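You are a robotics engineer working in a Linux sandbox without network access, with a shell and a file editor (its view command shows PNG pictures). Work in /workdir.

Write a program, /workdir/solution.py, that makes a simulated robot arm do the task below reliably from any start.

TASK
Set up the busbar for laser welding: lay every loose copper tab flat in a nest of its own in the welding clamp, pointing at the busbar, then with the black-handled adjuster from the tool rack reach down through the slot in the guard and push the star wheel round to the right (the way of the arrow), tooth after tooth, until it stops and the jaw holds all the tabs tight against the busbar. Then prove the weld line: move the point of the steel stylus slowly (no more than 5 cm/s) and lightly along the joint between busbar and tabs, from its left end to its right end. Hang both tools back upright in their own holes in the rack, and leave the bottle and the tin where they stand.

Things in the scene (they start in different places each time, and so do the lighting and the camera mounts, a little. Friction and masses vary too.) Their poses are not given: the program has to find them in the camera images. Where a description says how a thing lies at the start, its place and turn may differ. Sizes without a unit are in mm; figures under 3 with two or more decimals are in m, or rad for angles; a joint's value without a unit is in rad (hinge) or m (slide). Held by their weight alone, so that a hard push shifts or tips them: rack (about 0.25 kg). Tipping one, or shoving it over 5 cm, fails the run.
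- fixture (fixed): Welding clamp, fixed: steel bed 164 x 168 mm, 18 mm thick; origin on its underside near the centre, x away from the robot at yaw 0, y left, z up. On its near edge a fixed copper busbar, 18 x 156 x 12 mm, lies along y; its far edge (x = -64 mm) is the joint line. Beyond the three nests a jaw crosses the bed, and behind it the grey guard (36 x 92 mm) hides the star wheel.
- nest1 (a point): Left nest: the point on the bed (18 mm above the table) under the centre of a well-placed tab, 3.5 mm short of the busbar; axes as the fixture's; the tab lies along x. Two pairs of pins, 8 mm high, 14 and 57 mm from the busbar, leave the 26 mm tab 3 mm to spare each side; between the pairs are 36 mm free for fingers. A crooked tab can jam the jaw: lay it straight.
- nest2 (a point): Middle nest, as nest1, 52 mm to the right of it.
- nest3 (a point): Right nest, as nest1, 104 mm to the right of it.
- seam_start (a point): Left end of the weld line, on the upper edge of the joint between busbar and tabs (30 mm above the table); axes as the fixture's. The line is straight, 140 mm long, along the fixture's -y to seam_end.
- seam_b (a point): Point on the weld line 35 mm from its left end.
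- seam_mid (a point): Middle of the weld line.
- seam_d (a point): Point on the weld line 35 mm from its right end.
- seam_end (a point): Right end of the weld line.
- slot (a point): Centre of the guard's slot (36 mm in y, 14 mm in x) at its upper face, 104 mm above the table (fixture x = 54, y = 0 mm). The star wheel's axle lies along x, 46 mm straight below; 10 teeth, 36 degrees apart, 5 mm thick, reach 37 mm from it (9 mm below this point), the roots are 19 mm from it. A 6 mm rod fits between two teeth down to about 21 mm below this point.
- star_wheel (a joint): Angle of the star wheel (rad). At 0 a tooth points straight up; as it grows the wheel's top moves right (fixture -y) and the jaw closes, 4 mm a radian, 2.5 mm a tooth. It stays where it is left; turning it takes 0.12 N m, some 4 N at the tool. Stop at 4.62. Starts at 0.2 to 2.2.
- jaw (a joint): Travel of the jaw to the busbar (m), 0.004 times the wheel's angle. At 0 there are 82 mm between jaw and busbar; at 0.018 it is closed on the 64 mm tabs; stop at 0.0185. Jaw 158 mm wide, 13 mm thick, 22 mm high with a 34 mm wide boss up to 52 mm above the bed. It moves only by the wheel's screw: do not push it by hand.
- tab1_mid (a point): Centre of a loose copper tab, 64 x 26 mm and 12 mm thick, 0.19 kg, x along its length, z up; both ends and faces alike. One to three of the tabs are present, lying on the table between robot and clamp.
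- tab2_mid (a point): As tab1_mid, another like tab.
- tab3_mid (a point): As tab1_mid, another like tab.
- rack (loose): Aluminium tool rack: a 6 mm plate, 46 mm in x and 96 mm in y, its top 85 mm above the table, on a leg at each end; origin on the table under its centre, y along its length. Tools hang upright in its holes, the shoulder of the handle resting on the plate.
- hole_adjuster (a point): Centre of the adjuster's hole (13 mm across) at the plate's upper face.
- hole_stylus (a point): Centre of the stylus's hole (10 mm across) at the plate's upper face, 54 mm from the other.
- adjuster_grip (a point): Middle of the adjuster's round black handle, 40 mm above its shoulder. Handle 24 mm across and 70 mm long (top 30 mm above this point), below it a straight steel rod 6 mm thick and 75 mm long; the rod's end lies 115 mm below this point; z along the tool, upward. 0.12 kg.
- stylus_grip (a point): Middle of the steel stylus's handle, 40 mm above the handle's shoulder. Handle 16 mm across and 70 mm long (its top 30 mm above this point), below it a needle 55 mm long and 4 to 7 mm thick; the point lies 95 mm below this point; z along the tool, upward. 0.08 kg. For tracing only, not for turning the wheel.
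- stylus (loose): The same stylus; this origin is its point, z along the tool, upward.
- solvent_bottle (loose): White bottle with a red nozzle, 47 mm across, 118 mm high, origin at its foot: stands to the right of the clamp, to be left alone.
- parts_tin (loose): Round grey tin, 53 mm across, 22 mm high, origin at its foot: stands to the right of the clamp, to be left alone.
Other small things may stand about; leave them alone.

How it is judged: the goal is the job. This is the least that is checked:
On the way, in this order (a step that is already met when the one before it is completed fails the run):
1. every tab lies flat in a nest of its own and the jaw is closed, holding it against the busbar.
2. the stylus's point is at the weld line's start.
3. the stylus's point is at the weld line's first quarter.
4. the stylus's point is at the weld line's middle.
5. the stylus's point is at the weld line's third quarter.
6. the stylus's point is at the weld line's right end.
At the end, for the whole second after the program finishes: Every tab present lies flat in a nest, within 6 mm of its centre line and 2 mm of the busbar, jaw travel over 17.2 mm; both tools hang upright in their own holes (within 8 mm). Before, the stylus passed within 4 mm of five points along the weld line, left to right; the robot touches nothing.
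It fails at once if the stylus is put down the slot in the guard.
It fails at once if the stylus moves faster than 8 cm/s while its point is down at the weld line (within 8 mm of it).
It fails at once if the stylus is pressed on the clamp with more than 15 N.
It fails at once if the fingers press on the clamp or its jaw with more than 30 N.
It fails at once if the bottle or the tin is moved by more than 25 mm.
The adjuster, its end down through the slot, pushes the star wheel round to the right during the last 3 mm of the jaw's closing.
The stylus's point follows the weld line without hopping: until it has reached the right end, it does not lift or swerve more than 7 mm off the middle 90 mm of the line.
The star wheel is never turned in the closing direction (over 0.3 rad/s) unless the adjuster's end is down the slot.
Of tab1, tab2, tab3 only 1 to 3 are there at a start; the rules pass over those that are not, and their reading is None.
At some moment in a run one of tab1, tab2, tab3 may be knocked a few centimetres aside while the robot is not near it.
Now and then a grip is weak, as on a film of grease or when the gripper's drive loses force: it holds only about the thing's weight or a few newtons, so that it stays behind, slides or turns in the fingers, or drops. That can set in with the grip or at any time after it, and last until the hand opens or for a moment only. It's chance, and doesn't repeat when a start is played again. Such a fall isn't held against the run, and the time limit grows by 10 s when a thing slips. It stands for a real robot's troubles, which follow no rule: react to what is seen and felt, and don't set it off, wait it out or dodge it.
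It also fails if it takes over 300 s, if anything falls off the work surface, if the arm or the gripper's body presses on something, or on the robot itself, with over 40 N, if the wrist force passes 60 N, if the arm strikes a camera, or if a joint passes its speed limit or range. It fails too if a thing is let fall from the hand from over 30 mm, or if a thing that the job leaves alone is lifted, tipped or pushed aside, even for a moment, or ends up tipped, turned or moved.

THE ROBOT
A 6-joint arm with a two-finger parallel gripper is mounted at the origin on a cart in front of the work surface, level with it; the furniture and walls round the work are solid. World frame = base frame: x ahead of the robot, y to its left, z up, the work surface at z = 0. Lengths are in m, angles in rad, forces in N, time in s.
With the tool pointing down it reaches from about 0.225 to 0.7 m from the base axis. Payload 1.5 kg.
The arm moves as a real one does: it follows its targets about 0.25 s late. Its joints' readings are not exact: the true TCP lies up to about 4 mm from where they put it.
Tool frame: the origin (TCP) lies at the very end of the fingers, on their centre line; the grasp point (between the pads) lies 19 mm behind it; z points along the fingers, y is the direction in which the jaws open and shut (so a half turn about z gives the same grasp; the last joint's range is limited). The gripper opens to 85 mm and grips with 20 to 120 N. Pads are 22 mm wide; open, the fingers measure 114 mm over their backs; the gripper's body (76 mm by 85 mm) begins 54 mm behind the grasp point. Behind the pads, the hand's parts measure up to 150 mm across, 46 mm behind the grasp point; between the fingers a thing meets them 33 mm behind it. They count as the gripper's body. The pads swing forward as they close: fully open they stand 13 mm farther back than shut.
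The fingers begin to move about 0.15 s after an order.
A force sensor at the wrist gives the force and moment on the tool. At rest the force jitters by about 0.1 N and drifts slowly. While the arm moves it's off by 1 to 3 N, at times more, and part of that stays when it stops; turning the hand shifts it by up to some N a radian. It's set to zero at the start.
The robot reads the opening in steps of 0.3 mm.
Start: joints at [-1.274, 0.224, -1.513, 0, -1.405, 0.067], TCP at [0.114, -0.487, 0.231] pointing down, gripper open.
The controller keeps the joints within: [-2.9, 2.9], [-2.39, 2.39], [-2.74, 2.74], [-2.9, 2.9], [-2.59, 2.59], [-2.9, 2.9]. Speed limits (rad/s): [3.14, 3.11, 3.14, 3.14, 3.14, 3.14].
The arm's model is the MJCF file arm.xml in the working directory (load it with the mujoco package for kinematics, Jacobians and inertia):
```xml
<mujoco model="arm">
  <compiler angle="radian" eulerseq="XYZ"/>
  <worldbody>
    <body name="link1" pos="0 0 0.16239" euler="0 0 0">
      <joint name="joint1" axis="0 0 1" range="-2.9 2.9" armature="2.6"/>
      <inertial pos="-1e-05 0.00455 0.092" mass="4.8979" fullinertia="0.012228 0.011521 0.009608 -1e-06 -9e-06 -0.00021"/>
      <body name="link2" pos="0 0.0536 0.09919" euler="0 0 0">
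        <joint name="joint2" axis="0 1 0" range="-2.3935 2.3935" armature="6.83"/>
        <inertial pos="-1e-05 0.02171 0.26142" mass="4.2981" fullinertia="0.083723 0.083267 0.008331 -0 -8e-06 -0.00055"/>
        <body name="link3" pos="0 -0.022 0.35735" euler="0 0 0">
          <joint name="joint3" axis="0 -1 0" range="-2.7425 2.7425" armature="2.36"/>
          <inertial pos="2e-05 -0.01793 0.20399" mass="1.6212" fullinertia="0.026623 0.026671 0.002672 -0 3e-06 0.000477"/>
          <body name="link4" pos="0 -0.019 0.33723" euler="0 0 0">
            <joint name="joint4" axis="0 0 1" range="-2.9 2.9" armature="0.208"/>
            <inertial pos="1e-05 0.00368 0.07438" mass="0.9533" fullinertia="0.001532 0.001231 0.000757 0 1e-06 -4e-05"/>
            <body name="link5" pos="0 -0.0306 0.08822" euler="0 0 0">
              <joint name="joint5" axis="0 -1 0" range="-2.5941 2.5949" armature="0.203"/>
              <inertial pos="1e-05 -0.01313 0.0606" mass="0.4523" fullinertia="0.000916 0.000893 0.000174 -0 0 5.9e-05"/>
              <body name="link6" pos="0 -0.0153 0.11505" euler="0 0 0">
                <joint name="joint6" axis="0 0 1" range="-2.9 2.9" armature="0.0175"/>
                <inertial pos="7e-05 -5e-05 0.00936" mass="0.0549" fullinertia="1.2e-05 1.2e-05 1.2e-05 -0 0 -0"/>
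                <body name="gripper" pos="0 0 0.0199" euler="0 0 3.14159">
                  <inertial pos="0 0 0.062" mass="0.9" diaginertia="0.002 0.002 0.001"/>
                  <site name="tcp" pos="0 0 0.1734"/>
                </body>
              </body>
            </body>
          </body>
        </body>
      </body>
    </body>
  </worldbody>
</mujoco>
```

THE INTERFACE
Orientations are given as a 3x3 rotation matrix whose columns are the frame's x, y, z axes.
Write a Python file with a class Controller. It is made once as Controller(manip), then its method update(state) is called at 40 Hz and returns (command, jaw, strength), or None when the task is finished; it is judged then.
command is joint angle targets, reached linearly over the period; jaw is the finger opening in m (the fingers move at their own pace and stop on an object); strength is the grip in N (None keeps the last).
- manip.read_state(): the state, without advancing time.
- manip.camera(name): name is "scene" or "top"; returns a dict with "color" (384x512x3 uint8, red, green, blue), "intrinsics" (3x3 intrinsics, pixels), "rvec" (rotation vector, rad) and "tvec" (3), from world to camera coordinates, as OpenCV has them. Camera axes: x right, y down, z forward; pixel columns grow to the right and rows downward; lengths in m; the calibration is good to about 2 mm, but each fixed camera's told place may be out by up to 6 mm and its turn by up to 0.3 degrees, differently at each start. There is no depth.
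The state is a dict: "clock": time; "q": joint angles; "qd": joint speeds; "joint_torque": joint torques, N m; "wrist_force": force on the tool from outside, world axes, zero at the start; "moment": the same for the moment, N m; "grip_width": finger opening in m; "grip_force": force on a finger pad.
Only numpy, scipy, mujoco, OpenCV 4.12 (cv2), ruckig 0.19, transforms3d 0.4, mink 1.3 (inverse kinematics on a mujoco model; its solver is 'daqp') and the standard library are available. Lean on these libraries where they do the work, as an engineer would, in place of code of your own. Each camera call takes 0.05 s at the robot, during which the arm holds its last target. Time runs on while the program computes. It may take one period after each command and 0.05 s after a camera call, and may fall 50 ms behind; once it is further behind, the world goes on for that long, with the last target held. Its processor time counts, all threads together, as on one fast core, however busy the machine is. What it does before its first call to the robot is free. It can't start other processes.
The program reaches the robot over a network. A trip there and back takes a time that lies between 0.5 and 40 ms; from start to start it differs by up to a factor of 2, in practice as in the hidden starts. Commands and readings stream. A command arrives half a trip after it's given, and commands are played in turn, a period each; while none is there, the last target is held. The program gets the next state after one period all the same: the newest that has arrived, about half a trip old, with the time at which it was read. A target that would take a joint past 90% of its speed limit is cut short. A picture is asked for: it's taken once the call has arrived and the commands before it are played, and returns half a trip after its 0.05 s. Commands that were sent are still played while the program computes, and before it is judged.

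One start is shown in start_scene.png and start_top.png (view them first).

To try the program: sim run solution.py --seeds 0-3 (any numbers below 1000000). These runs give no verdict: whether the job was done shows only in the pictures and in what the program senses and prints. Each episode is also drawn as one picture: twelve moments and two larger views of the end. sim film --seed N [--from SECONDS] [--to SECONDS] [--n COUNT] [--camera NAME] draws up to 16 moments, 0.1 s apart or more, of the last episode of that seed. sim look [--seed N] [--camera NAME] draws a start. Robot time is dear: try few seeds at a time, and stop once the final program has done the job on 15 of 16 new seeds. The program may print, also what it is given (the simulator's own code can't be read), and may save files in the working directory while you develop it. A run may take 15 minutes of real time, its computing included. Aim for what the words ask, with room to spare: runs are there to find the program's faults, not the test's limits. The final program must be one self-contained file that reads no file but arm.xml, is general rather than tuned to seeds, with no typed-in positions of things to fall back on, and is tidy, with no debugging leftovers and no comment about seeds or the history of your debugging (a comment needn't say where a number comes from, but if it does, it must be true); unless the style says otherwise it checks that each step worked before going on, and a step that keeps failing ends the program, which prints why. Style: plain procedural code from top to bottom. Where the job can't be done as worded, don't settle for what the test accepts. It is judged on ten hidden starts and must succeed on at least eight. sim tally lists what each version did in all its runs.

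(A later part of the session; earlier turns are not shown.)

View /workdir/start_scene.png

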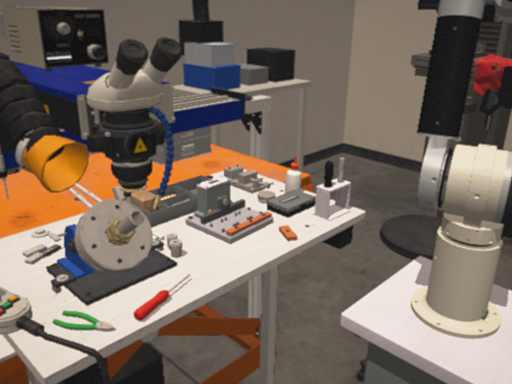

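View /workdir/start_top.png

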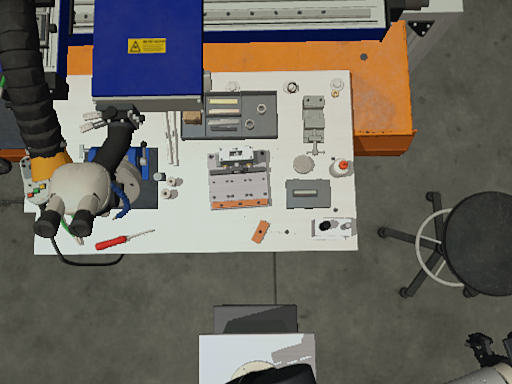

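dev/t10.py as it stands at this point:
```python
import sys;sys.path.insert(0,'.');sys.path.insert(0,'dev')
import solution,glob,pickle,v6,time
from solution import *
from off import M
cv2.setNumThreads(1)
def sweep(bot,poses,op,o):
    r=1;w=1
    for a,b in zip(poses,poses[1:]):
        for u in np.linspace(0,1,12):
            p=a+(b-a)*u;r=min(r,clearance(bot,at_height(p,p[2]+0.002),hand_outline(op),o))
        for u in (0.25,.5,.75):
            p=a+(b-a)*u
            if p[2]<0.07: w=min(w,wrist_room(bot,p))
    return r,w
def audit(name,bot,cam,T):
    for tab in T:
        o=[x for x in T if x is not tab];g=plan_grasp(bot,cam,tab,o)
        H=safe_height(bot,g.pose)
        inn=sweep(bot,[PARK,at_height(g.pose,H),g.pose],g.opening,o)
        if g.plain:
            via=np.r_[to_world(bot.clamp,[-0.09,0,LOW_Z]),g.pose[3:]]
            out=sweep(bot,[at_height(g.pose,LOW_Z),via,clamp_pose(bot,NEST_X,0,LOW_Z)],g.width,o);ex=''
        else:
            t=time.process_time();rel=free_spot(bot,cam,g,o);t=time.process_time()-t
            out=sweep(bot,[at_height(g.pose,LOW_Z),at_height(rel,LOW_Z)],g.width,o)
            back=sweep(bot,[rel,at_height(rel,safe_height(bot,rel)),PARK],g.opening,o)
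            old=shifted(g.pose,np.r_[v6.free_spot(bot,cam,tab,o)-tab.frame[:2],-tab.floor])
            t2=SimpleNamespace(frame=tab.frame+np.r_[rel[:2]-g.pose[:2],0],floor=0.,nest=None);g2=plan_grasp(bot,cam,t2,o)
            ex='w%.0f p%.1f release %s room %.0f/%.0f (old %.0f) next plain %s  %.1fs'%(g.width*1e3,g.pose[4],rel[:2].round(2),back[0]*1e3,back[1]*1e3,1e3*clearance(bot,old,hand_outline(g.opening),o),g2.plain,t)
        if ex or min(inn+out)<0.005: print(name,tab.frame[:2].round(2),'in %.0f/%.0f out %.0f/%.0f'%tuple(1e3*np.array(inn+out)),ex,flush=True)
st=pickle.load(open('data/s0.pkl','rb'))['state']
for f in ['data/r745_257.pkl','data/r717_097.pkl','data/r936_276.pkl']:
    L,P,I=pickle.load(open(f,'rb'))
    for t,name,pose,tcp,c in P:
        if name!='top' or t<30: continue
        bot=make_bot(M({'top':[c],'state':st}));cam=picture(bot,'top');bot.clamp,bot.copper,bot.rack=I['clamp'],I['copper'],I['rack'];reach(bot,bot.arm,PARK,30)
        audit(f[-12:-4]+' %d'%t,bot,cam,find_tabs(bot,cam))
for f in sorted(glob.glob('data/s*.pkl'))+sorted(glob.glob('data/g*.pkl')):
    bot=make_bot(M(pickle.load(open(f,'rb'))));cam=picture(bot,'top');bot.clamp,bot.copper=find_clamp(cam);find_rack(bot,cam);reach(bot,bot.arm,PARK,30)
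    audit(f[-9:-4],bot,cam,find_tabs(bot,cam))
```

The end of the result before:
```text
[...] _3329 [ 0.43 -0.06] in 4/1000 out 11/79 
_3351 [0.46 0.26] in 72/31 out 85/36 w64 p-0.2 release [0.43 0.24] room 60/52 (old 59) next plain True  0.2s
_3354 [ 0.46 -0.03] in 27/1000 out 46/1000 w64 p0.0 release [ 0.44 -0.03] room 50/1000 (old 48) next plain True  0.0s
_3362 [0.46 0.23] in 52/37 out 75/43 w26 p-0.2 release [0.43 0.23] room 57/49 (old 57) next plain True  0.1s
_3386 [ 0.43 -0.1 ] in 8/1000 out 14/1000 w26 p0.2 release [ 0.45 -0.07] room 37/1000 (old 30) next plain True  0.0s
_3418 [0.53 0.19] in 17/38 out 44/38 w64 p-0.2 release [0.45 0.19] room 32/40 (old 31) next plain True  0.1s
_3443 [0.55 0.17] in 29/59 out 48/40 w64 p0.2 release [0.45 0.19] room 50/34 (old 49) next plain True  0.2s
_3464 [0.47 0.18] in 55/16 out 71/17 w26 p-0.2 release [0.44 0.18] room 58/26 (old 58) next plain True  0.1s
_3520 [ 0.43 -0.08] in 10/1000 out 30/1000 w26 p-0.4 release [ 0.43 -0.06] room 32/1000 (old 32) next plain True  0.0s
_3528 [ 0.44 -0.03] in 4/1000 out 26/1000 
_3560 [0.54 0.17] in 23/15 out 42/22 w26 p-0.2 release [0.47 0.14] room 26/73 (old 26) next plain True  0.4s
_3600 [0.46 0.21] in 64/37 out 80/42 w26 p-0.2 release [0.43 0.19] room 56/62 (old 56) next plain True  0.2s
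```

```bash
cd /workdir && cat > dev/t11.py <<'EOF'
exec(open('dev/t10.py').read().split("st=pickle")[0])
st=pickle.load(open('data/s0.pkl','rb'))['state']
L,P,I=pickle.load(open('data/r745_257.pkl','rb'));c=[p for p in P if p[1]=='top' and 53<p[0]<54][0][4]
bot=make_bot(M({'top':[c],'state':st}));cam=picture(bot,'top');bot.clamp,bot.copper,bot.rack=I['clamp'],I['copper'],I['rack'];reach(bot,bot.arm,PARK,30)
T=find_tabs(bot,cam);tab=[t for t in T if not t.floor][0];o=[t for t in T if t.floor]
g=SimpleNamespace(tab=tab,pose=np.array([.512,.188,-.001,1.059,-.2,0]),opening=.078)
old=np.r_[.462,.138,g.pose[2:]];new=free_spot(bot,cam,g,o)
for p in old,new: print(p.round(3),round(1e3*clearance(bot,p,hand_outline(.078),o),1))
# knocked tabs: move the tab's pixels too
rng=np.random.default_rng(0);n=0;bad=0
for f in (sorted(glob.glob('data/g*.pkl')))*2:
    d=pickle.load(open(f,'rb'));bot=make_bot(M(d));cam=picture(bot,'top');bot.clamp,bot.copper=find_clamp(cam);find_rack(bot,cam);reach(bot,bot.arm,PARK,30)
    T=find_tabs(bot,cam);tab=T[rng.integers(len(T))];o=[x for x in T if x is not tab]
    a=rng.uniform(0,6.28);fr=tab.frame+np.r_[rng.uniform(.02,.07)*np.array([np.cos(a),np.sin(a)]),rng.normal(0,.2)]
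    pts=to_world(fr,window(np.zeros(2),4)/4*[.032,.013])
    if on_bed(bot,pts).any() or fr[0]<.385 or box_distance(to_frame(bot.rack,pts),0,[.023,.048]).min()<0 or any(box_distance(to_frame(x.frame,pts),0,[.032,.013]).min()<0 for x in o): continue
    tab.frame=fr;n+=1
    g=plan_grasp(bot,cam,tab,o)
    if g.plain and g.merit>0.002: continue
    try:
        rel=None if g.plain else free_spot(bot,cam,g,o)
    except Failure as e: print(f,e);continue
    if rel is None: print('plain',fr.round(2),round(g.merit,4));continue
    out=sweep(bot,[at_height(g.pose,LOW_Z),at_height(rel,LOW_Z)],g.width,o);back=sweep(bot,[rel,at_height(rel,safe_height(bot,rel)),PARK],g.opening,o)
    print(fr.round(2),'merit %.4f w%.0f p%.1f'%(g.merit,g.width*1e3,g.pose[4]),rel[:2].round(2),np.round(1e3*np.array(out+back)))
print(n)
EOF
python dev/t11.py
```

```text
[ 4.620e-01  1.380e-01 -1.000e-03  1.059e+00 -2.000e-01  0.000e+00] -8.9
[ 4.370e-01  1.880e-01 -1.000e-03  1.059e+00 -2.000e-01  0.000e+00] 31.4
[0.4  0.02 0.06] merit -0.0008 w26 p-0.4 [0.45 0.09] [ 22. 172.  27. 159.]
[ 0.41 -0.13  0.53] merit -0.0080 w64 p-0.4 [ 0.49 -0.05] [   8. 1000.   18. 1000.]
[ 0.45  0.22 -0.26] merit -0.0004 w64 p-0.2 [0.43 0.3 ] [46.  4. 66. 14.]
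plain [0.47 0.16 0.05] -0.0001
[0.51 0.17 0.11] merit -0.0009 w26 p-0.2 [0.45 0.22] [44. 34. 70. 49.]
[ 0.44  0.29 -1.27] merit -0.0004 w26 p-0.2 [0.41 0.27] [154.  21. 137.  21.]
[ 0.47  0.02 -1.11] merit -0.0103 w64 p-0.4 [0.42 0.05] [  36. 1000.   45. 1000.]
data/g1799227977160_3362.pkl there is no free place to put a tab down
[0.47 0.17 0.49] merit -0.0004 w26 p-0.2 [0.45 0.2 ] [55. 47. 62. 48.]
[0.46 0.21 0.04] merit -0.0004 w26 p-0.2 [0.44 0.19] [62. 53. 37. 71.]
[ 0.49  0.18 -0.8 ] merit -0.0004 w64 p-0.2 [0.41 0.18] [39. 46. 33. 75.]
[ 0.47 -0.11 -0.5 ] merit -0.0033 w26 p-0.4 [ 0.4  -0.01] [  19. 1000.   44. 1000.]
data/g1799228019757_3512.pkl there is no free place to put a tab down
[ 0.45 -0.05 -1.44] merit 0.0000 w64 p0.0 [0.45 0.15] [37. 70.  6. 22.]
[ 0.45  0.26 -1.12] merit -0.0008 w26 p-0.2 [0.42 0.31] [ 98.  21. 111.  21.]
data/g1799227947871_3253.pkl there is no free place to put a tab down
[0.48 0.19 0.2 ] merit -0.0004 w64 p0.2 [0.43 0.22] [75. 14. 72. 10.]
[0.44 0.18 0.55] merit -0.0085 w26 p0.0 [0.43 0.29] [36. -5. 75.  2.]
[ 0.44  0.28 -1.73] merit -0.0008 w26 p-0.4 [0.41 0.31] [121.  26.  87.  21.]
[ 0.48  0.27 -0.41] merit -0.0011 w26 p-0.2 [0.41 0.2 ] [72. 25. 57. 67.]
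[ 0.45 -0.11 -0.01] merit -0.0013 w26 p0.4 [ 0.46 -0.03] [  32. 1000.   22. 1000.]
[ 0.53  0.16 -0.46] merit -0.0009 w26 p-0.2 [0.42 0.17] [44. 27. 57. 77.]
data/g1799228019757_3512.pkl there is no free place to put a tab down
plain [ 0.43  0.29 -1.25] 0.0008
[0.52 0.18 0.01] merit -0.0004 w26 p-0.2 [0.45 0.18] [63. 35. 65. 64.]
plain [ 0.45 -0.04 -1.42] 0.0017
63
```

```bash
cd /workdir && python - <<'EOF'
s=open('dev/t11.py').read()
s=s.replace("    tab.frame=fr;n+=1\n","""    def poly(fm,m): return np.round(project(cam,to_world(fm,[(sx*(.032+m),sy*(.013+m),.008) for sx,sy in((1,1),(1,-1),(-1,-1),(-1,1))]))).astype(np.int32)
    cv2.fillPoly(cam['grey'],[poly(tab.frame,.008)],float(cam['white']));cv2.fillPoly(cam['copper'],[poly(tab.frame,.008)],0.)
    cv2.fillPoly(cam['grey'],[poly(fr,0)],float(cam['white'])*.6);cv2.fillPoly(cam['copper'],[poly(fr,0)],float(bot.copper))
    tab.frame=fr;n+=1
""").replace("print(f,e);continue","print(f,e,fr.round(2),g.pose.round(2),g.width,round(g.merit,4),bot.clamp.round(2),bot.rack.round(2));cv2.imwrite('/tmp/f%s.png'%f[-8:-4],cam['color'][...,::-1]);continue")
open('dev/t11.py','w').write(s)
EOF
python dev/t11.py
```

```text
[ 4.620e-01  1.380e-01 -1.000e-03  1.059e+00 -2.000e-01  0.000e+00] -8.9
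[ 4.370e-01  1.880e-01 -1.000e-03  1.059e+00 -2.000e-01  0.000e+00] 31.4
[0.4  0.02 0.06] merit -0.0008 w26 p-0.4 [0.45 0.09] [ 22. 172.  27. 159.]
[ 0.41 -0.13  0.53] merit -0.0080 w64 p-0.4 [ 0.46 -0.08] [   8. 1000.   35. 1000.]
[ 0.45  0.22 -0.26] merit -0.0004 w26 p-0.2 [0.43 0.25] [44. 41. 37. 39.]
plain [0.47 0.16 0.05] -0.0001
[0.51 0.17 0.11] merit -0.0004 w64 p0.2 [0.46 0.2 ] [52. 37. 47. 31.]
[ 0.44  0.29 -1.27] merit -0.0004 w26 p-0.2 [0.41 0.27] [154.  21. 137.  21.]
[ 0.47  0.02 -1.11] merit -0.0103 w64 p-0.4 [0.42 0.02] [  36. 1000.   48. 1000.]
[ 0.49  0.18 -0.4 ] merit -0.0009 w26 p-0.2 [0.42 0.21] [41. 44. 52. 55.]
[0.47 0.17 0.49] merit -0.0004 w26 p-0.2 [0.45 0.17] [55. 59. 42. 62.]
[0.46 0.21 0.04] merit -0.0004 w26 p-0.2 [0.44 0.19] [62. 53. 37. 71.]
[ 0.49  0.18 -0.8 ] merit -0.0004 w26 p-0.2 [0.46 0.15] [52. 25. 26. 47.]
[ 0.47 -0.11 -0.5 ] merit -0.0031 w26 p-0.4 [ 0.4  -0.06] [  19. 1000.   42. 1000.]
[ 0.47 -0.04 -0.21] merit -0.0044 w64 p0.0 [ 0.45 -0.07] [  37. 1000.   38. 1000.]
[ 0.45 -0.05 -1.44] merit 0.0000 w64 p0.0 [ 0.43 -0.05] [  42. 1000.   31. 1000.]
[ 0.45  0.26 -1.12] merit -0.0004 w64 p-0.2 [0.42 0.24] [53. 38. 23. 56.]
[ 0.45 -0.11  0.49] merit -0.0029 w26 p0.0 [ 0.44 -0.05] [  16. 1000.   30. 1000.]
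[0.48 0.19 0.2 ] merit -0.0004 w26 p-0.2 [0.45 0.19] [58. 41. 39. 51.]
[0.44 0.18 0.55] merit -0.0070 w26 p0.0 [0.43 0.21] [36. 13. 27. 16.]
[ 0.44  0.28 -1.73] merit -0.0008 w64 p-0.2 [0.41 0.28] [108.  33.  75.  47.]
[ 0.48  0.27 -0.41] merit -0.0009 w26 p-0.2 [0.41 0.23] [86. 25. 69. 50.]
[ 0.45 -0.11 -0.01] merit -0.0013 w26 p0.4 [ 0.46 -0.08] [  32. 1000.   33. 1000.]
[ 0.53  0.16 -0.46] merit -0.0009 w26 p-0.2 [0.42 0.17] [44. 27. 57. 77.]
[ 0.42 -0.11 -0.27] merit -0.0020 w26 p-0.4 [ 0.43 -0.09] [  26. 1000.   25. 1000.]
plain [ 0.43  0.29 -1.25] 0.0008
[0.52 0.18 0.01] merit -0.0004 w26 p-0.2 [0.45 0.18] [63. 35. 65. 64.]
plain [ 0.45 -0.04 -1.42] 0.0017
63
```

```bash
cd /workdir && cp solution.py dev/v7.py && cat solution.py dev/wrap.py > dev/run.py && cat >> dev/run.py <<'EOF'

_lt=lift_tab
def lift_tab(bot,g):
    if bot.state['clock']>62: raise Failure('dev stop')
    say(bot,f"   grasp {np.round(g.pose,3)} plain {g.plain} w {g.width}")
    yield from _lt(bot,g)
EOF
sim run dev/run.py --seeds 300 | tee /tmp/o.txt; f=$(grep -o '/workdir/data/r.*pkl' /tmp/o.txt); python - $f <<'EOF'
import sys,pickle,numpy as np
L,P,I=pickle.load(open(sys.argv[1],'rb'));F=np.linalg.norm(L[:,7:10],axis=1)
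for t in range(54,70): m=(L[:,0]>=t)&(L[:,0]<t+1);print(t,F[m].max().round(1) if m.any() else '',end='; ')
EOF
```

```text
seed 300: ran (70.42 s, 1.86 s of it while the program computed)
  peaks (forces smoothed over 0.04 s; joint_speed as a share of its limit): {'wrist_N': 17.65, 'joint_speed': 0.6}
  printed:
       0.0 s     [([-148.6, -0.4], 60.8), ([-73.9, 157.4], -25.3), ([-145.8, -79.5], 8.3)]
      23.0 s  arm and camera differ by [ 1.5  4.6 -0.4] mm and 0.85 degrees
      25.0 s     [([-148.6, -0.4], 60.8), ([-73.9, 157.4], -25.3), ([-145.8, -79.5], 8.3)]
      25.0 s  0 of 3 tabs seated
      25.0 s     grasp [0.426 0.036 0.003 0.991 0.    0.   ] plain True w 0.026
      39.1 s     [([-73.9, 157.4], -25.3), ([-145.8, -79.5], 8.3), ([-26.7, -0.3], 0.6)]
      39.1 s  1 of 3 tabs seated
      39.1 s     grasp [ 0.424 -0.043  0.003  0.075  0.     0.   ] plain True w 0.026
      53.7 s     [([-73.9, 157.4], -25.3), ([-28.5, -52.2], 0.2), ([-26.7, -0.3], 0.6)]
      53.7 s  2 of 3 tabs seated
      53.7 s     grasp [ 5.120e-01  1.880e-01 -1.000e-03  1.059e+00 -2.000e-01  0.000e+00] plain False w 0.064
      68.8 s     [([-149.3, 151.7], -25.4), ([-28.5, -52.2], 0.2), ([-26.8, -0.3], 0.6)]
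      68.8 s  2 of 3 tabs seated
      68.8 s  giving up: dev stop
    /workdir/data/r745_257.pkl
seed 300 drawn, picture: /workdir/pics/film_123_300.png
1 run
54 1.7; 55 1.7; 56 0.8; 57 0.8; 58 0.6; 59 0.8; 60 22.5; 61 2.8; 62 2.6; 63 2.9; 64 2.0; 65 18.4; 66 1.7; 67 2.7; 68 3.3; 69 ;
```

```bash
cd /workdir && sim run solution.py --seeds 400-407
```

```text
seed 400: ran (192.29 s, 3.29 s of it while the program computed)
  peaks (forces smoothed over 0.04 s; joint_speed as a share of its limit): {'wrist_N': 16.62, 'joint_speed': 0.83}
  printed:
      22.9 s  arm and camera differ by [-4.6  4.5 -0.4] mm and 0.36 degrees
      24.8 s  0 of 3 tabs seated
      28.7 s  the fingers came down on something beside the tab
      31.7 s  0 of 3 tabs seated
      46.3 s  1 of 3 tabs seated
      61.3 s  2 of 3 tabs seated
      75.5 s  2 of 3 tabs seated
      89.6 s  3 of 3 tabs seated
     130.7 s  the wheel has stopped, in stroke 5
     145.8 s  3 of 3 tabs tight against the busbar, gaps [-0.9  0.8 -0. ] mm
     176.5 s  weld line traced with 2.0 N, at most 2.6 N
     190.9 s  done; both tools hang in the rack
seed 401: ran (165.0 s, 2.23 s of it while the program computed)
  peaks (forces smoothed over 0.04 s; joint_speed as a share of its limit): {'wrist_N': 16.83, 'joint_speed': 0.85}
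  printed:
      23.2 s  arm and camera differ by [ 1.7  2.1 -0.5] mm and 0.14 degrees
      25.2 s  0 of 1 tabs seated
      40.3 s  0 of 1 tabs seated
      54.1 s  1 of 1 tabs seated
     102.2 s  the wheel has stopped, in stroke 6
     117.7 s  1 of 1 tabs tight against the busbar, gaps [0.1] mm
     148.9 s  weld line traced with 1.9 N, at most 3.3 N
     163.6 s  done; both tools hang in the rack
seed 402: ran (158.87 s, 2.27 s of it while the program computed)
  peaks (forces smoothed over 0.04 s; joint_speed as a share of its limit): {'wrist_N': 16.34, 'joint_speed': 0.85}
  printed:
      23.8 s  arm and camera differ by [ 5.4  0.  -0.4] mm and 0.25 degrees
      25.7 s  0 of 2 tabs seated
      39.2 s  1 of 2 tabs seated
      53.9 s  2 of 2 tabs seated
      95.6 s  the wheel has stopped, in stroke 5
     111.0 s  2 of 2 tabs tight against the busbar, gaps [0.3 0.2] mm
     142.7 s  weld line traced with 2.0 N, at most 2.9 N
     157.5 s  done; both tools hang in the rack
seed 403: ran (195.53 s, 3.52 s of it while the program computed)
  peaks (forces smoothed over 0.04 s; joint_speed as a share of its limit): {'wrist_N': 15.22, 'joint_speed': 0.85}
  printed:
      24.5 s  arm and camera differ by [ 0.8  9.6 -0.4] mm and 0.51 degrees
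      26.5 s  0 of 3 tabs seated
      39.8 s  1 of 3 tabs seated
      55.2 s  2 of 3 tabs seated
      70.1 s  2 of 3 tabs seated
      84.6 s  3 of 3 tabs seated
     132.7 s  the wheel has stopped, in stroke 6
     148.0 s  3 of 3 tabs tight against the busbar, gaps [0.7 0.7 0.7] mm
     179.5 s  weld line traced with 1.9 N, at most 2.7 N
     194.2 s  done; both tools hang in the rack
seed 404: ran (193.8 s, 2.92 s of it while the program computed)
  peaks (forces smoothed over 0.04 s; joint_speed as a share of its limit): {'wrist_N': 14.8, 'joint_speed': 0.85}
  printed:
      22.9 s  arm and camera differ by [ 2.6 -0.6 -0.5] mm and 0.48 degrees
      24.9 s  0 of 3 tabs seated
      38.8 s  1 of 3 tabs seated
      52.3 s  2 of 3 tabs seated
      67.1 s  2 of 3 tabs seated
      80.6 s  3 of 3 tabs seated
     130.8 s  the wheel has stopped, in stroke 6
     146.2 s  3 of 3 tabs tight against the busbar, gaps [0.7 0.4 0.4] mm
     177.8 s  weld line traced with 1.9 N, at most 2.8 N
     192.4 s  done; both tools hang in the rack
seed 405: ran (208.12 s, 2.3 s of it while the program computed)
  peaks (forces smoothed over 0.04 s; joint_speed as a share of its limit): {'wrist_N': 20.24, 'joint_speed': 0.82}
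  printed:
      23.9 s  arm and camera differ by [ 2.1 11.9 -0.4] mm and -0.02 degrees
      25.8 s  0 of 1 tabs seated
      32.3 s  the grip on the tab is failing
      35.7 s  0 of 1 tabs seated
      50.5 s  0 of 1 tabs seated
      66.4 s  0 of 1 tabs seated
      79.5 s  1 of 1 tabs seated
     132.3 s  the wheel has stopped, in stroke 7
     147.3 s  1 of 1 tabs tight against the busbar, gaps [-0.1] mm
     154.0 s  the grip on the stylus is failing
     192.4 s  weld line traced with 1.8 N, at most 2.8 N
     206.8 s  done; both tools hang in the rack
seed 406: ran (156.33 s, 1.31 s of it while the program computed)
  peaks (forces smoothed over 0.04 s; joint_speed as a share of its limit): {'wrist_N': 14.26, 'joint_speed': 0.85}
  printed:
      22.9 s  arm and camera differ by [-0.9  2.8 -0.5] mm and -0.30 degrees
      24.9 s  0 of 1 tabs seated
      39.0 s  1 of 1 tabs seated
      81.8 s  the wheel has stopped, in stroke 5
      97.2 s  1 of 1 tabs tight against the busbar, gaps [0.5] mm
     102.9 s  the grip on the stylus is failing
     140.3 s  weld line traced with 1.8 N, at most 3.0 N
     155.0 s  done; both tools hang in the rack
seed 407: ran (153.53 s, 1.02 s of it while the program computed)
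  peaks (forces smoothed over 0.04 s; joint_speed as a share of its limit): {'wrist_N': 16.68, 'joint_speed': 0.85}
  printed:
      22.1 s  arm and camera differ by [-5.9  5.2 -0.4] mm and 0.48 degrees
      23.9 s  0 of 1 tabs seated
      38.6 s  1 of 1 tabs seated
      90.7 s  the wheel has stopped, in stroke 7
     106.1 s  1 of 1 tabs tight against the busbar, gaps [0.6] mm
     137.4 s  weld line traced with 2.1 N, at most 3.0 N
     152.2 s  done; both tools hang in the rack
seed 400 drawn, picture: /workdir/pics/film_131_400.png
seed 401 drawn, picture: /workdir/pics/film_131_401.png
seed 402 drawn, picture: /workdir/pics/film_131_402.png
seed 403 drawn, picture: /workdir/pics/film_131_403.png
seed 404 drawn, picture: /workdir/pics/film_131_404.png
seed 405 drawn, picture: /workdir/pics/film_131_405.png
seed 406 drawn, picture: /workdir/pics/film_131_406.png
seed 407 drawn, picture: /workdir/pics/film_131_407.png
8 run
```

```bash
cd /workdir && sim film --seed 400 --from 23.5 --to 34 --n 16 --camera top; sim film --seed 405 --from 24 --to 80 --n 16 --camera top; sim film --seed 401 --from 23 --to 55 --n 8 --camera top
```

```text
picture: /workdir/pics/part_12_400.png
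picture: /workdir/pics/part_13_405.png
picture: /workdir/pics/part_14_401.png
```

View /workdir/pics/part_12_400.png

View /workdir/pics/part_13_405.png

View /workdir/pics/part_14_401.png

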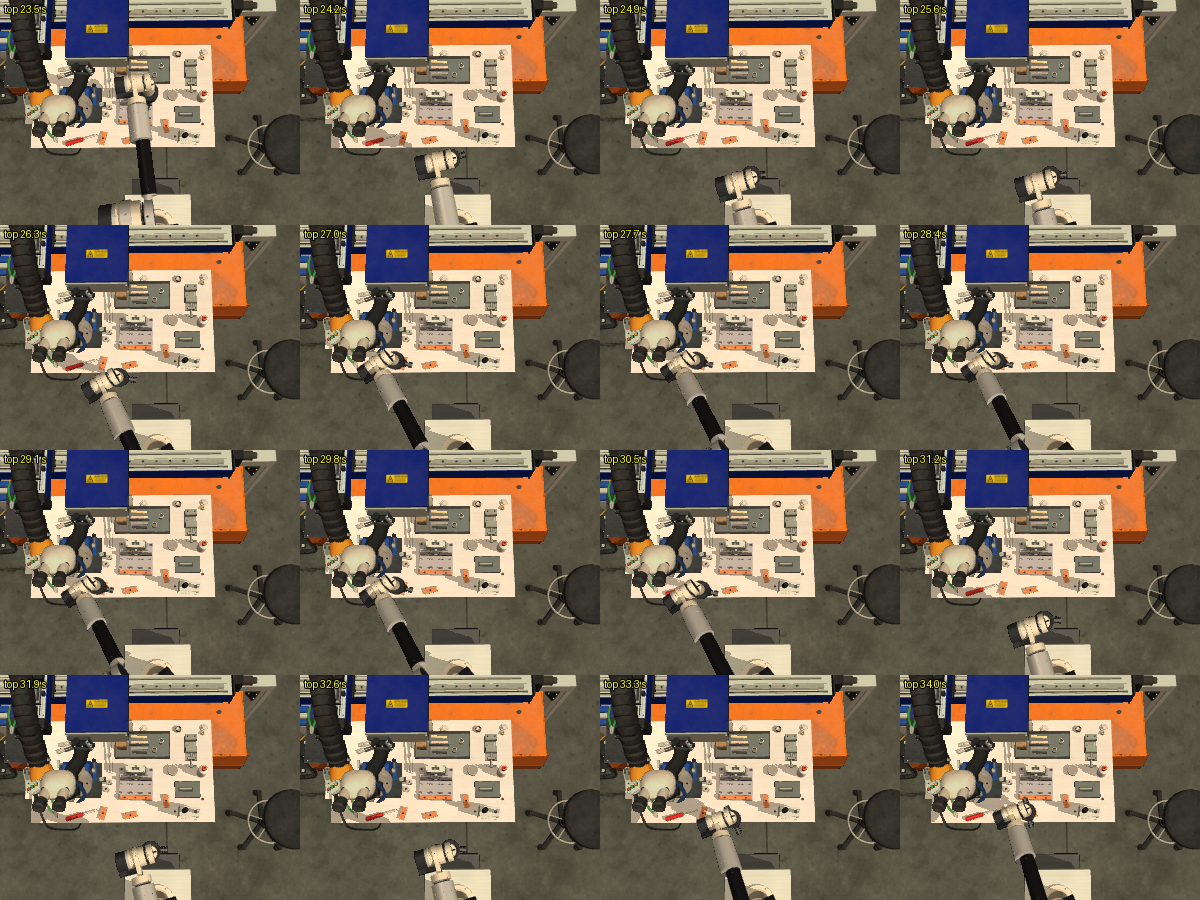

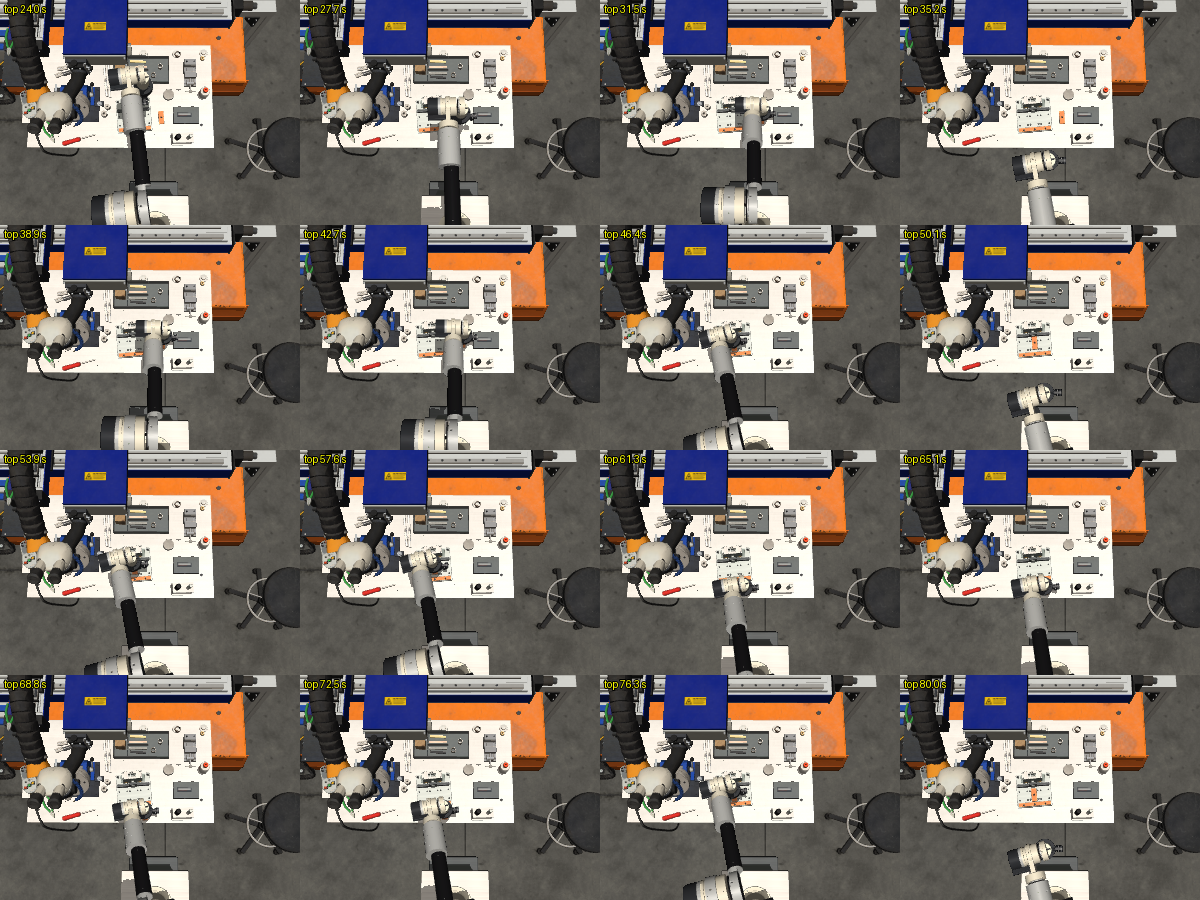

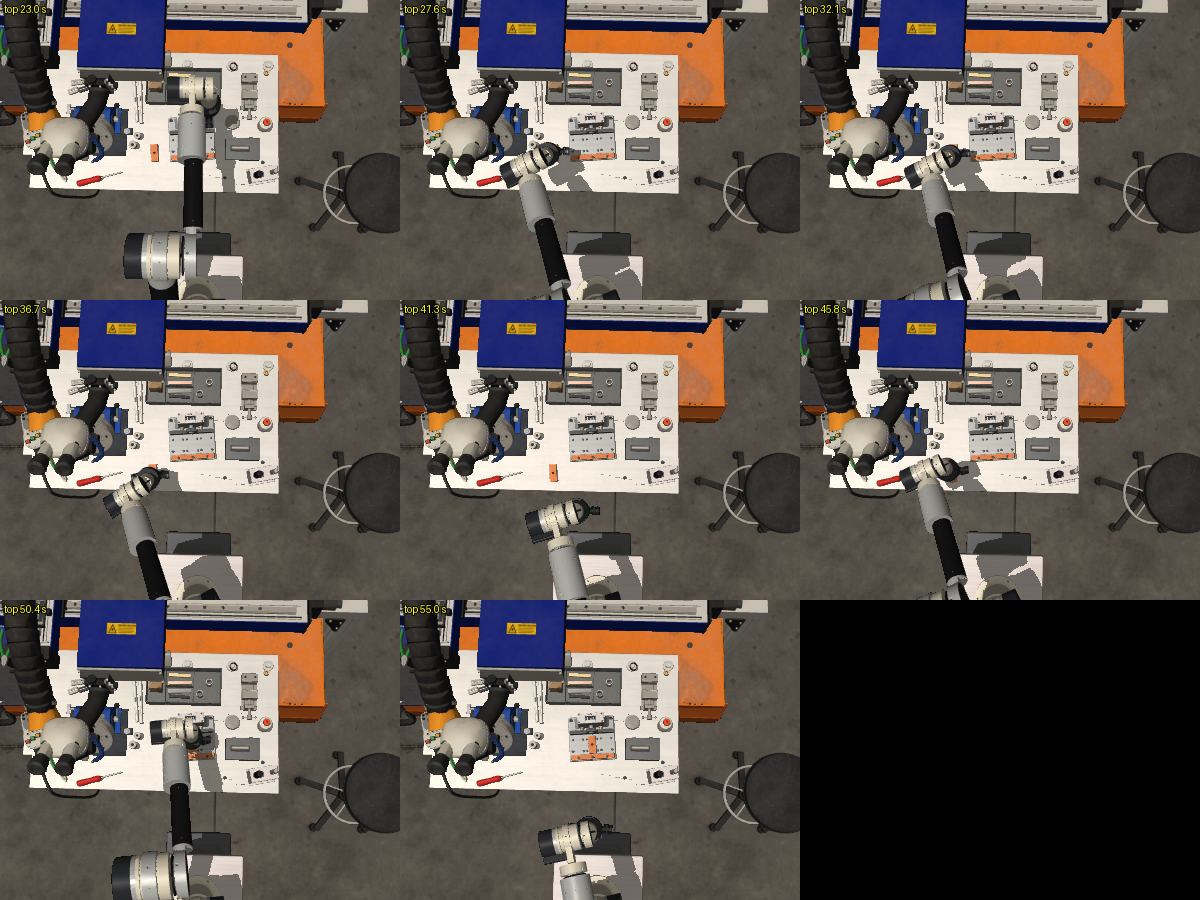

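```bash
cd /workdir && cmp solution.py dev/v7.py && sim run solution.py --seeds 408-415
```

```text
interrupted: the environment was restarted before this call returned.
```

Call bash:
```json
{"restart": true}
```

```bash
cd /workdir; cmp solution.py dev/v7.py && echo same; pgrep -af "sim run" ; ls -t pics | head -5; timeout 30 sim tally | tail -25; grep -n -i "seed\|debug\|pickle\|open(" solution.py; for d in $(ls -td /tmp/bash_jobs.*/* | head -4); do grep -l "seed 408" $d/stdout; done
```

```text
same
part_14_401.png
part_13_405.png
part_12_400.png
film_131_407.png
film_131_406.png
versions 1-9: 38 runs
version 10, dev/runA.py: 1 runs, on seeds 15; peak wrist force 19 N, highest fall 0 mm, largest shift of a thing to be left alone 0 mm
version 11, dev/runB.py: 1 runs, on seeds 9; peak wrist force 17 N, highest fall 10 mm, largest shift of a thing to be left alone 0 mm
version 12, solution.py: 16 runs, on seeds 100-115; peak wrist force 19 N, highest fall 3 mm, largest shift of a thing to be left alone 0 mm
version 13, dev/run.py: 1 runs, on seeds 106; peak wrist force 17 N, highest fall 0 mm, largest shift of a thing to be left alone 0 mm
version 14, dev/grab.py: 49 runs, on seeds 115,200-247; peak wrist force 0 N, highest fall 0 mm, largest shift of a thing to be left alone 0 mm
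version 15, dev/id.py: 5 runs, on seeds 240-244; peak wrist force 0 N, highest fall 0 mm, largest shift of a thing to be left alone 0 mm
version 16, dev/run.py: 1 runs, on seeds 242; peak wrist force 11 N, highest fall 0 mm, largest shift of a thing to be left alone 0 mm
version 17, dev/run.py: 1 runs, on seeds 106; peak wrist force 19 N, highest fall 0 mm, largest shift of a thing to be left alone 0 mm
version 18, solution.py: 8 runs, on seeds 300-307; peak wrist force 33 N, highest fall 1 mm, largest shift of a thing to be left alone 0 mm
version 19, dev/run.py: 1 runs, on seeds 300; peak wrist force 32 N, highest fall 2 mm, largest shift of a thing to be left alone 0 mm
version 20, dev/run.py: 1 runs, on seeds 300; peak wrist force 18 N, highest fall 0 mm, largest shift of a thing to be left alone 0 mm
version 21, solution.py as it stands: 15 runs, on seeds 400-414; peak wrist force 20 N, highest fall 0 mm, largest shift of a thing to be left alone 0 mm
/tmp/bash_jobs.1000/f555afb0e60d/stdout
```

```bash
cat /tmp/bash_jobs.1000/f555afb0e60d/stdout; cat /tmp/bash_jobs.1000/f555afb0e60d/stderr | tail -5
```

```text
seed 408: ran (38.98 s, 0.98 s of it while the program computed)
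  peaks (forces smoothed over 0.04 s; joint_speed as a share of its limit): {'wrist_N': 11.49, 'joint_speed': 0.69}
  printed:
      23.7 s  arm and camera differ by [ 1.5  9.7 -0.4] mm and -0.32 degrees
      25.5 s  0 of 1 tabs seated
      33.9 s  the grip on the tab is failing
      37.5 s  0 of 1 tabs seated
      37.5 s  giving up: there is no room for the hand at a loose tab
seed 409: ran (167.12 s, 1.36 s of it while the program computed)
  peaks (forces smoothed over 0.04 s; joint_speed as a share of its limit): {'wrist_N': 15.31, 'joint_speed': 0.85}
  printed:
      23.3 s  arm and camera differ by [ 6.   3.2 -0.5] mm and 0.29 degrees
      25.2 s  0 of 1 tabs seated
      39.8 s  0 of 1 tabs seated
      53.5 s  1 of 1 tabs seated
     104.3 s  the wheel has stopped, in stroke 7
     119.7 s  1 of 1 tabs tight against the busbar, gaps [-0.1] mm
     150.9 s  weld line traced with 1.9 N, at most 3.3 N
     165.8 s  done; both tools hang in the rack
```

```bash
cd /workdir && timeout 40 sim film --seed 408 --from 23 --to 38.5 --n 8 --camera top; (timeout 600 sim run solution.py --seeds 410-415 > /tmp/last.txt 2>&1 &)
```

```text
picture: /workdir/pics/part_15_408.png
```

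View /workdir/pics/part_15_408.png

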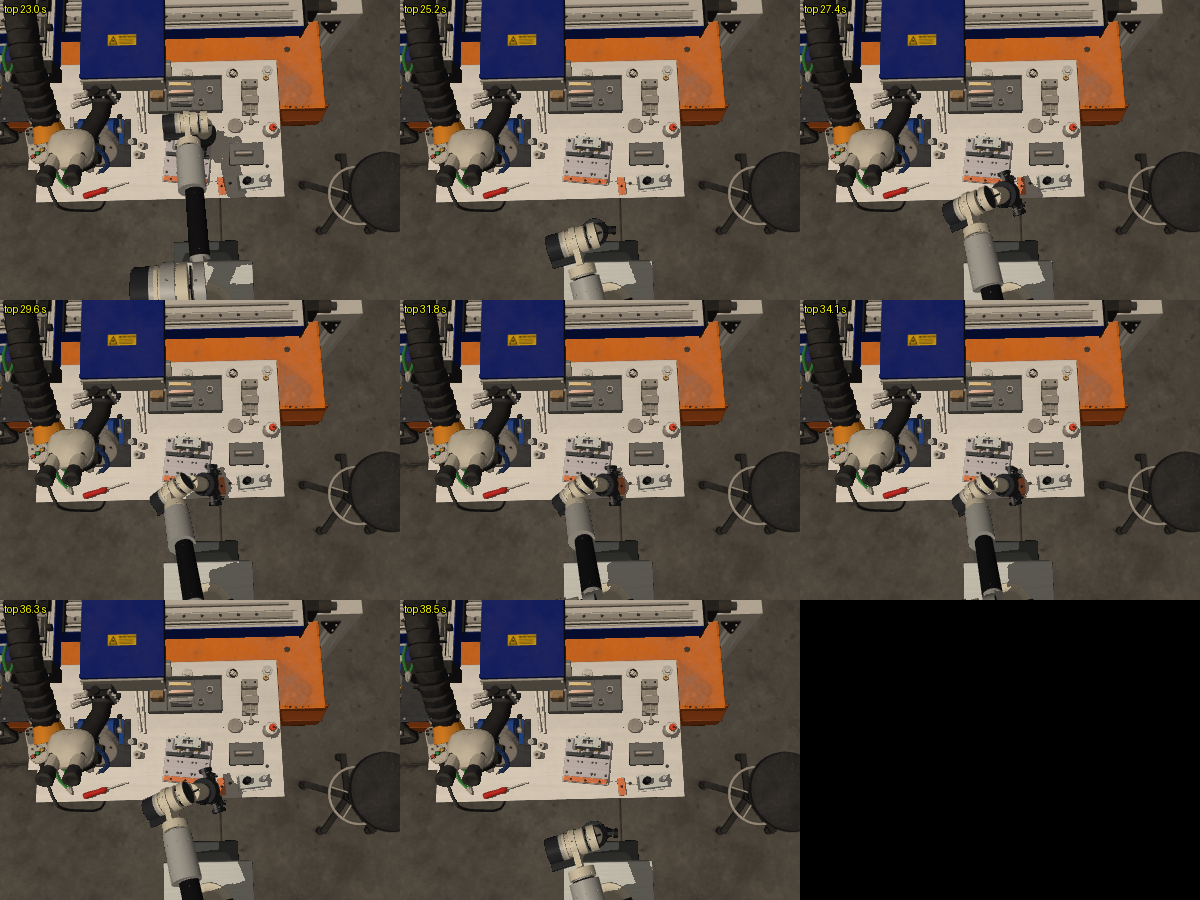

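```bash
cd /workdir; for i in $(seq 112); do pgrep -f "seeds 410-41[5]" >/dev/null || break; grep -q "^6 run" /tmp/last.txt && break; sleep 5; done; cat /tmp/last.txt; cmp solution.py dev/v7.py && echo unchanged; timeout 15 sim tally | tail -1
```

```text
seed 410: ran (206.09 s, 2.24 s of it while the program computed)
  peaks (forces smoothed over 0.04 s; joint_speed as a share of its limit): {'wrist_N': 17.39, 'joint_speed': 0.81}
  printed:
      21.8 s  arm and camera differ by [-0.7 -6.  -0.4] mm and 0.59 degrees
      23.8 s  0 of 3 tabs seated
      37.9 s  1 of 3 tabs seated
      51.6 s  2 of 3 tabs seated
      67.1 s  2 of 3 tabs seated
      83.6 s  2 of 3 tabs seated
      97.9 s  3 of 3 tabs seated
     144.4 s  the wheel has stopped, in stroke 6
     159.5 s  3 of 3 tabs tight against the busbar, gaps [-0.2 -0.1 -0.1] mm
     190.3 s  weld line traced with 1.9 N, at most 2.5 N
     204.7 s  done; both tools hang in the rack
seed 411: ran (186.94 s, 1.48 s of it while the program computed)
  peaks (forces smoothed over 0.04 s; joint_speed as a share of its limit): {'wrist_N': 15.04, 'joint_speed': 0.83}
  printed:
      22.6 s  arm and camera differ by [ 2.6 -1.5 -0.5] mm and 0.56 degrees
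      24.6 s  0 of 2 tabs seated
      39.2 s  1 of 2 tabs seated
      52.7 s  2 of 2 tabs seated
      58.1 s  the grip on the adjuster is failing
     124.1 s  the wheel has stopped, in stroke 8
     139.5 s  2 of 2 tabs tight against the busbar, gaps [-0.1 -0.1] mm
     170.9 s  weld line traced with 1.9 N, at most 3.0 N
     185.6 s  done; both tools hang in the rack
unchanged
version 21, solution.py as it stands: 20 runs, on seeds 400-415; peak wrist force 20 N, highest fall 0 mm, largest shift of a thing to be left alone 0 mm
```

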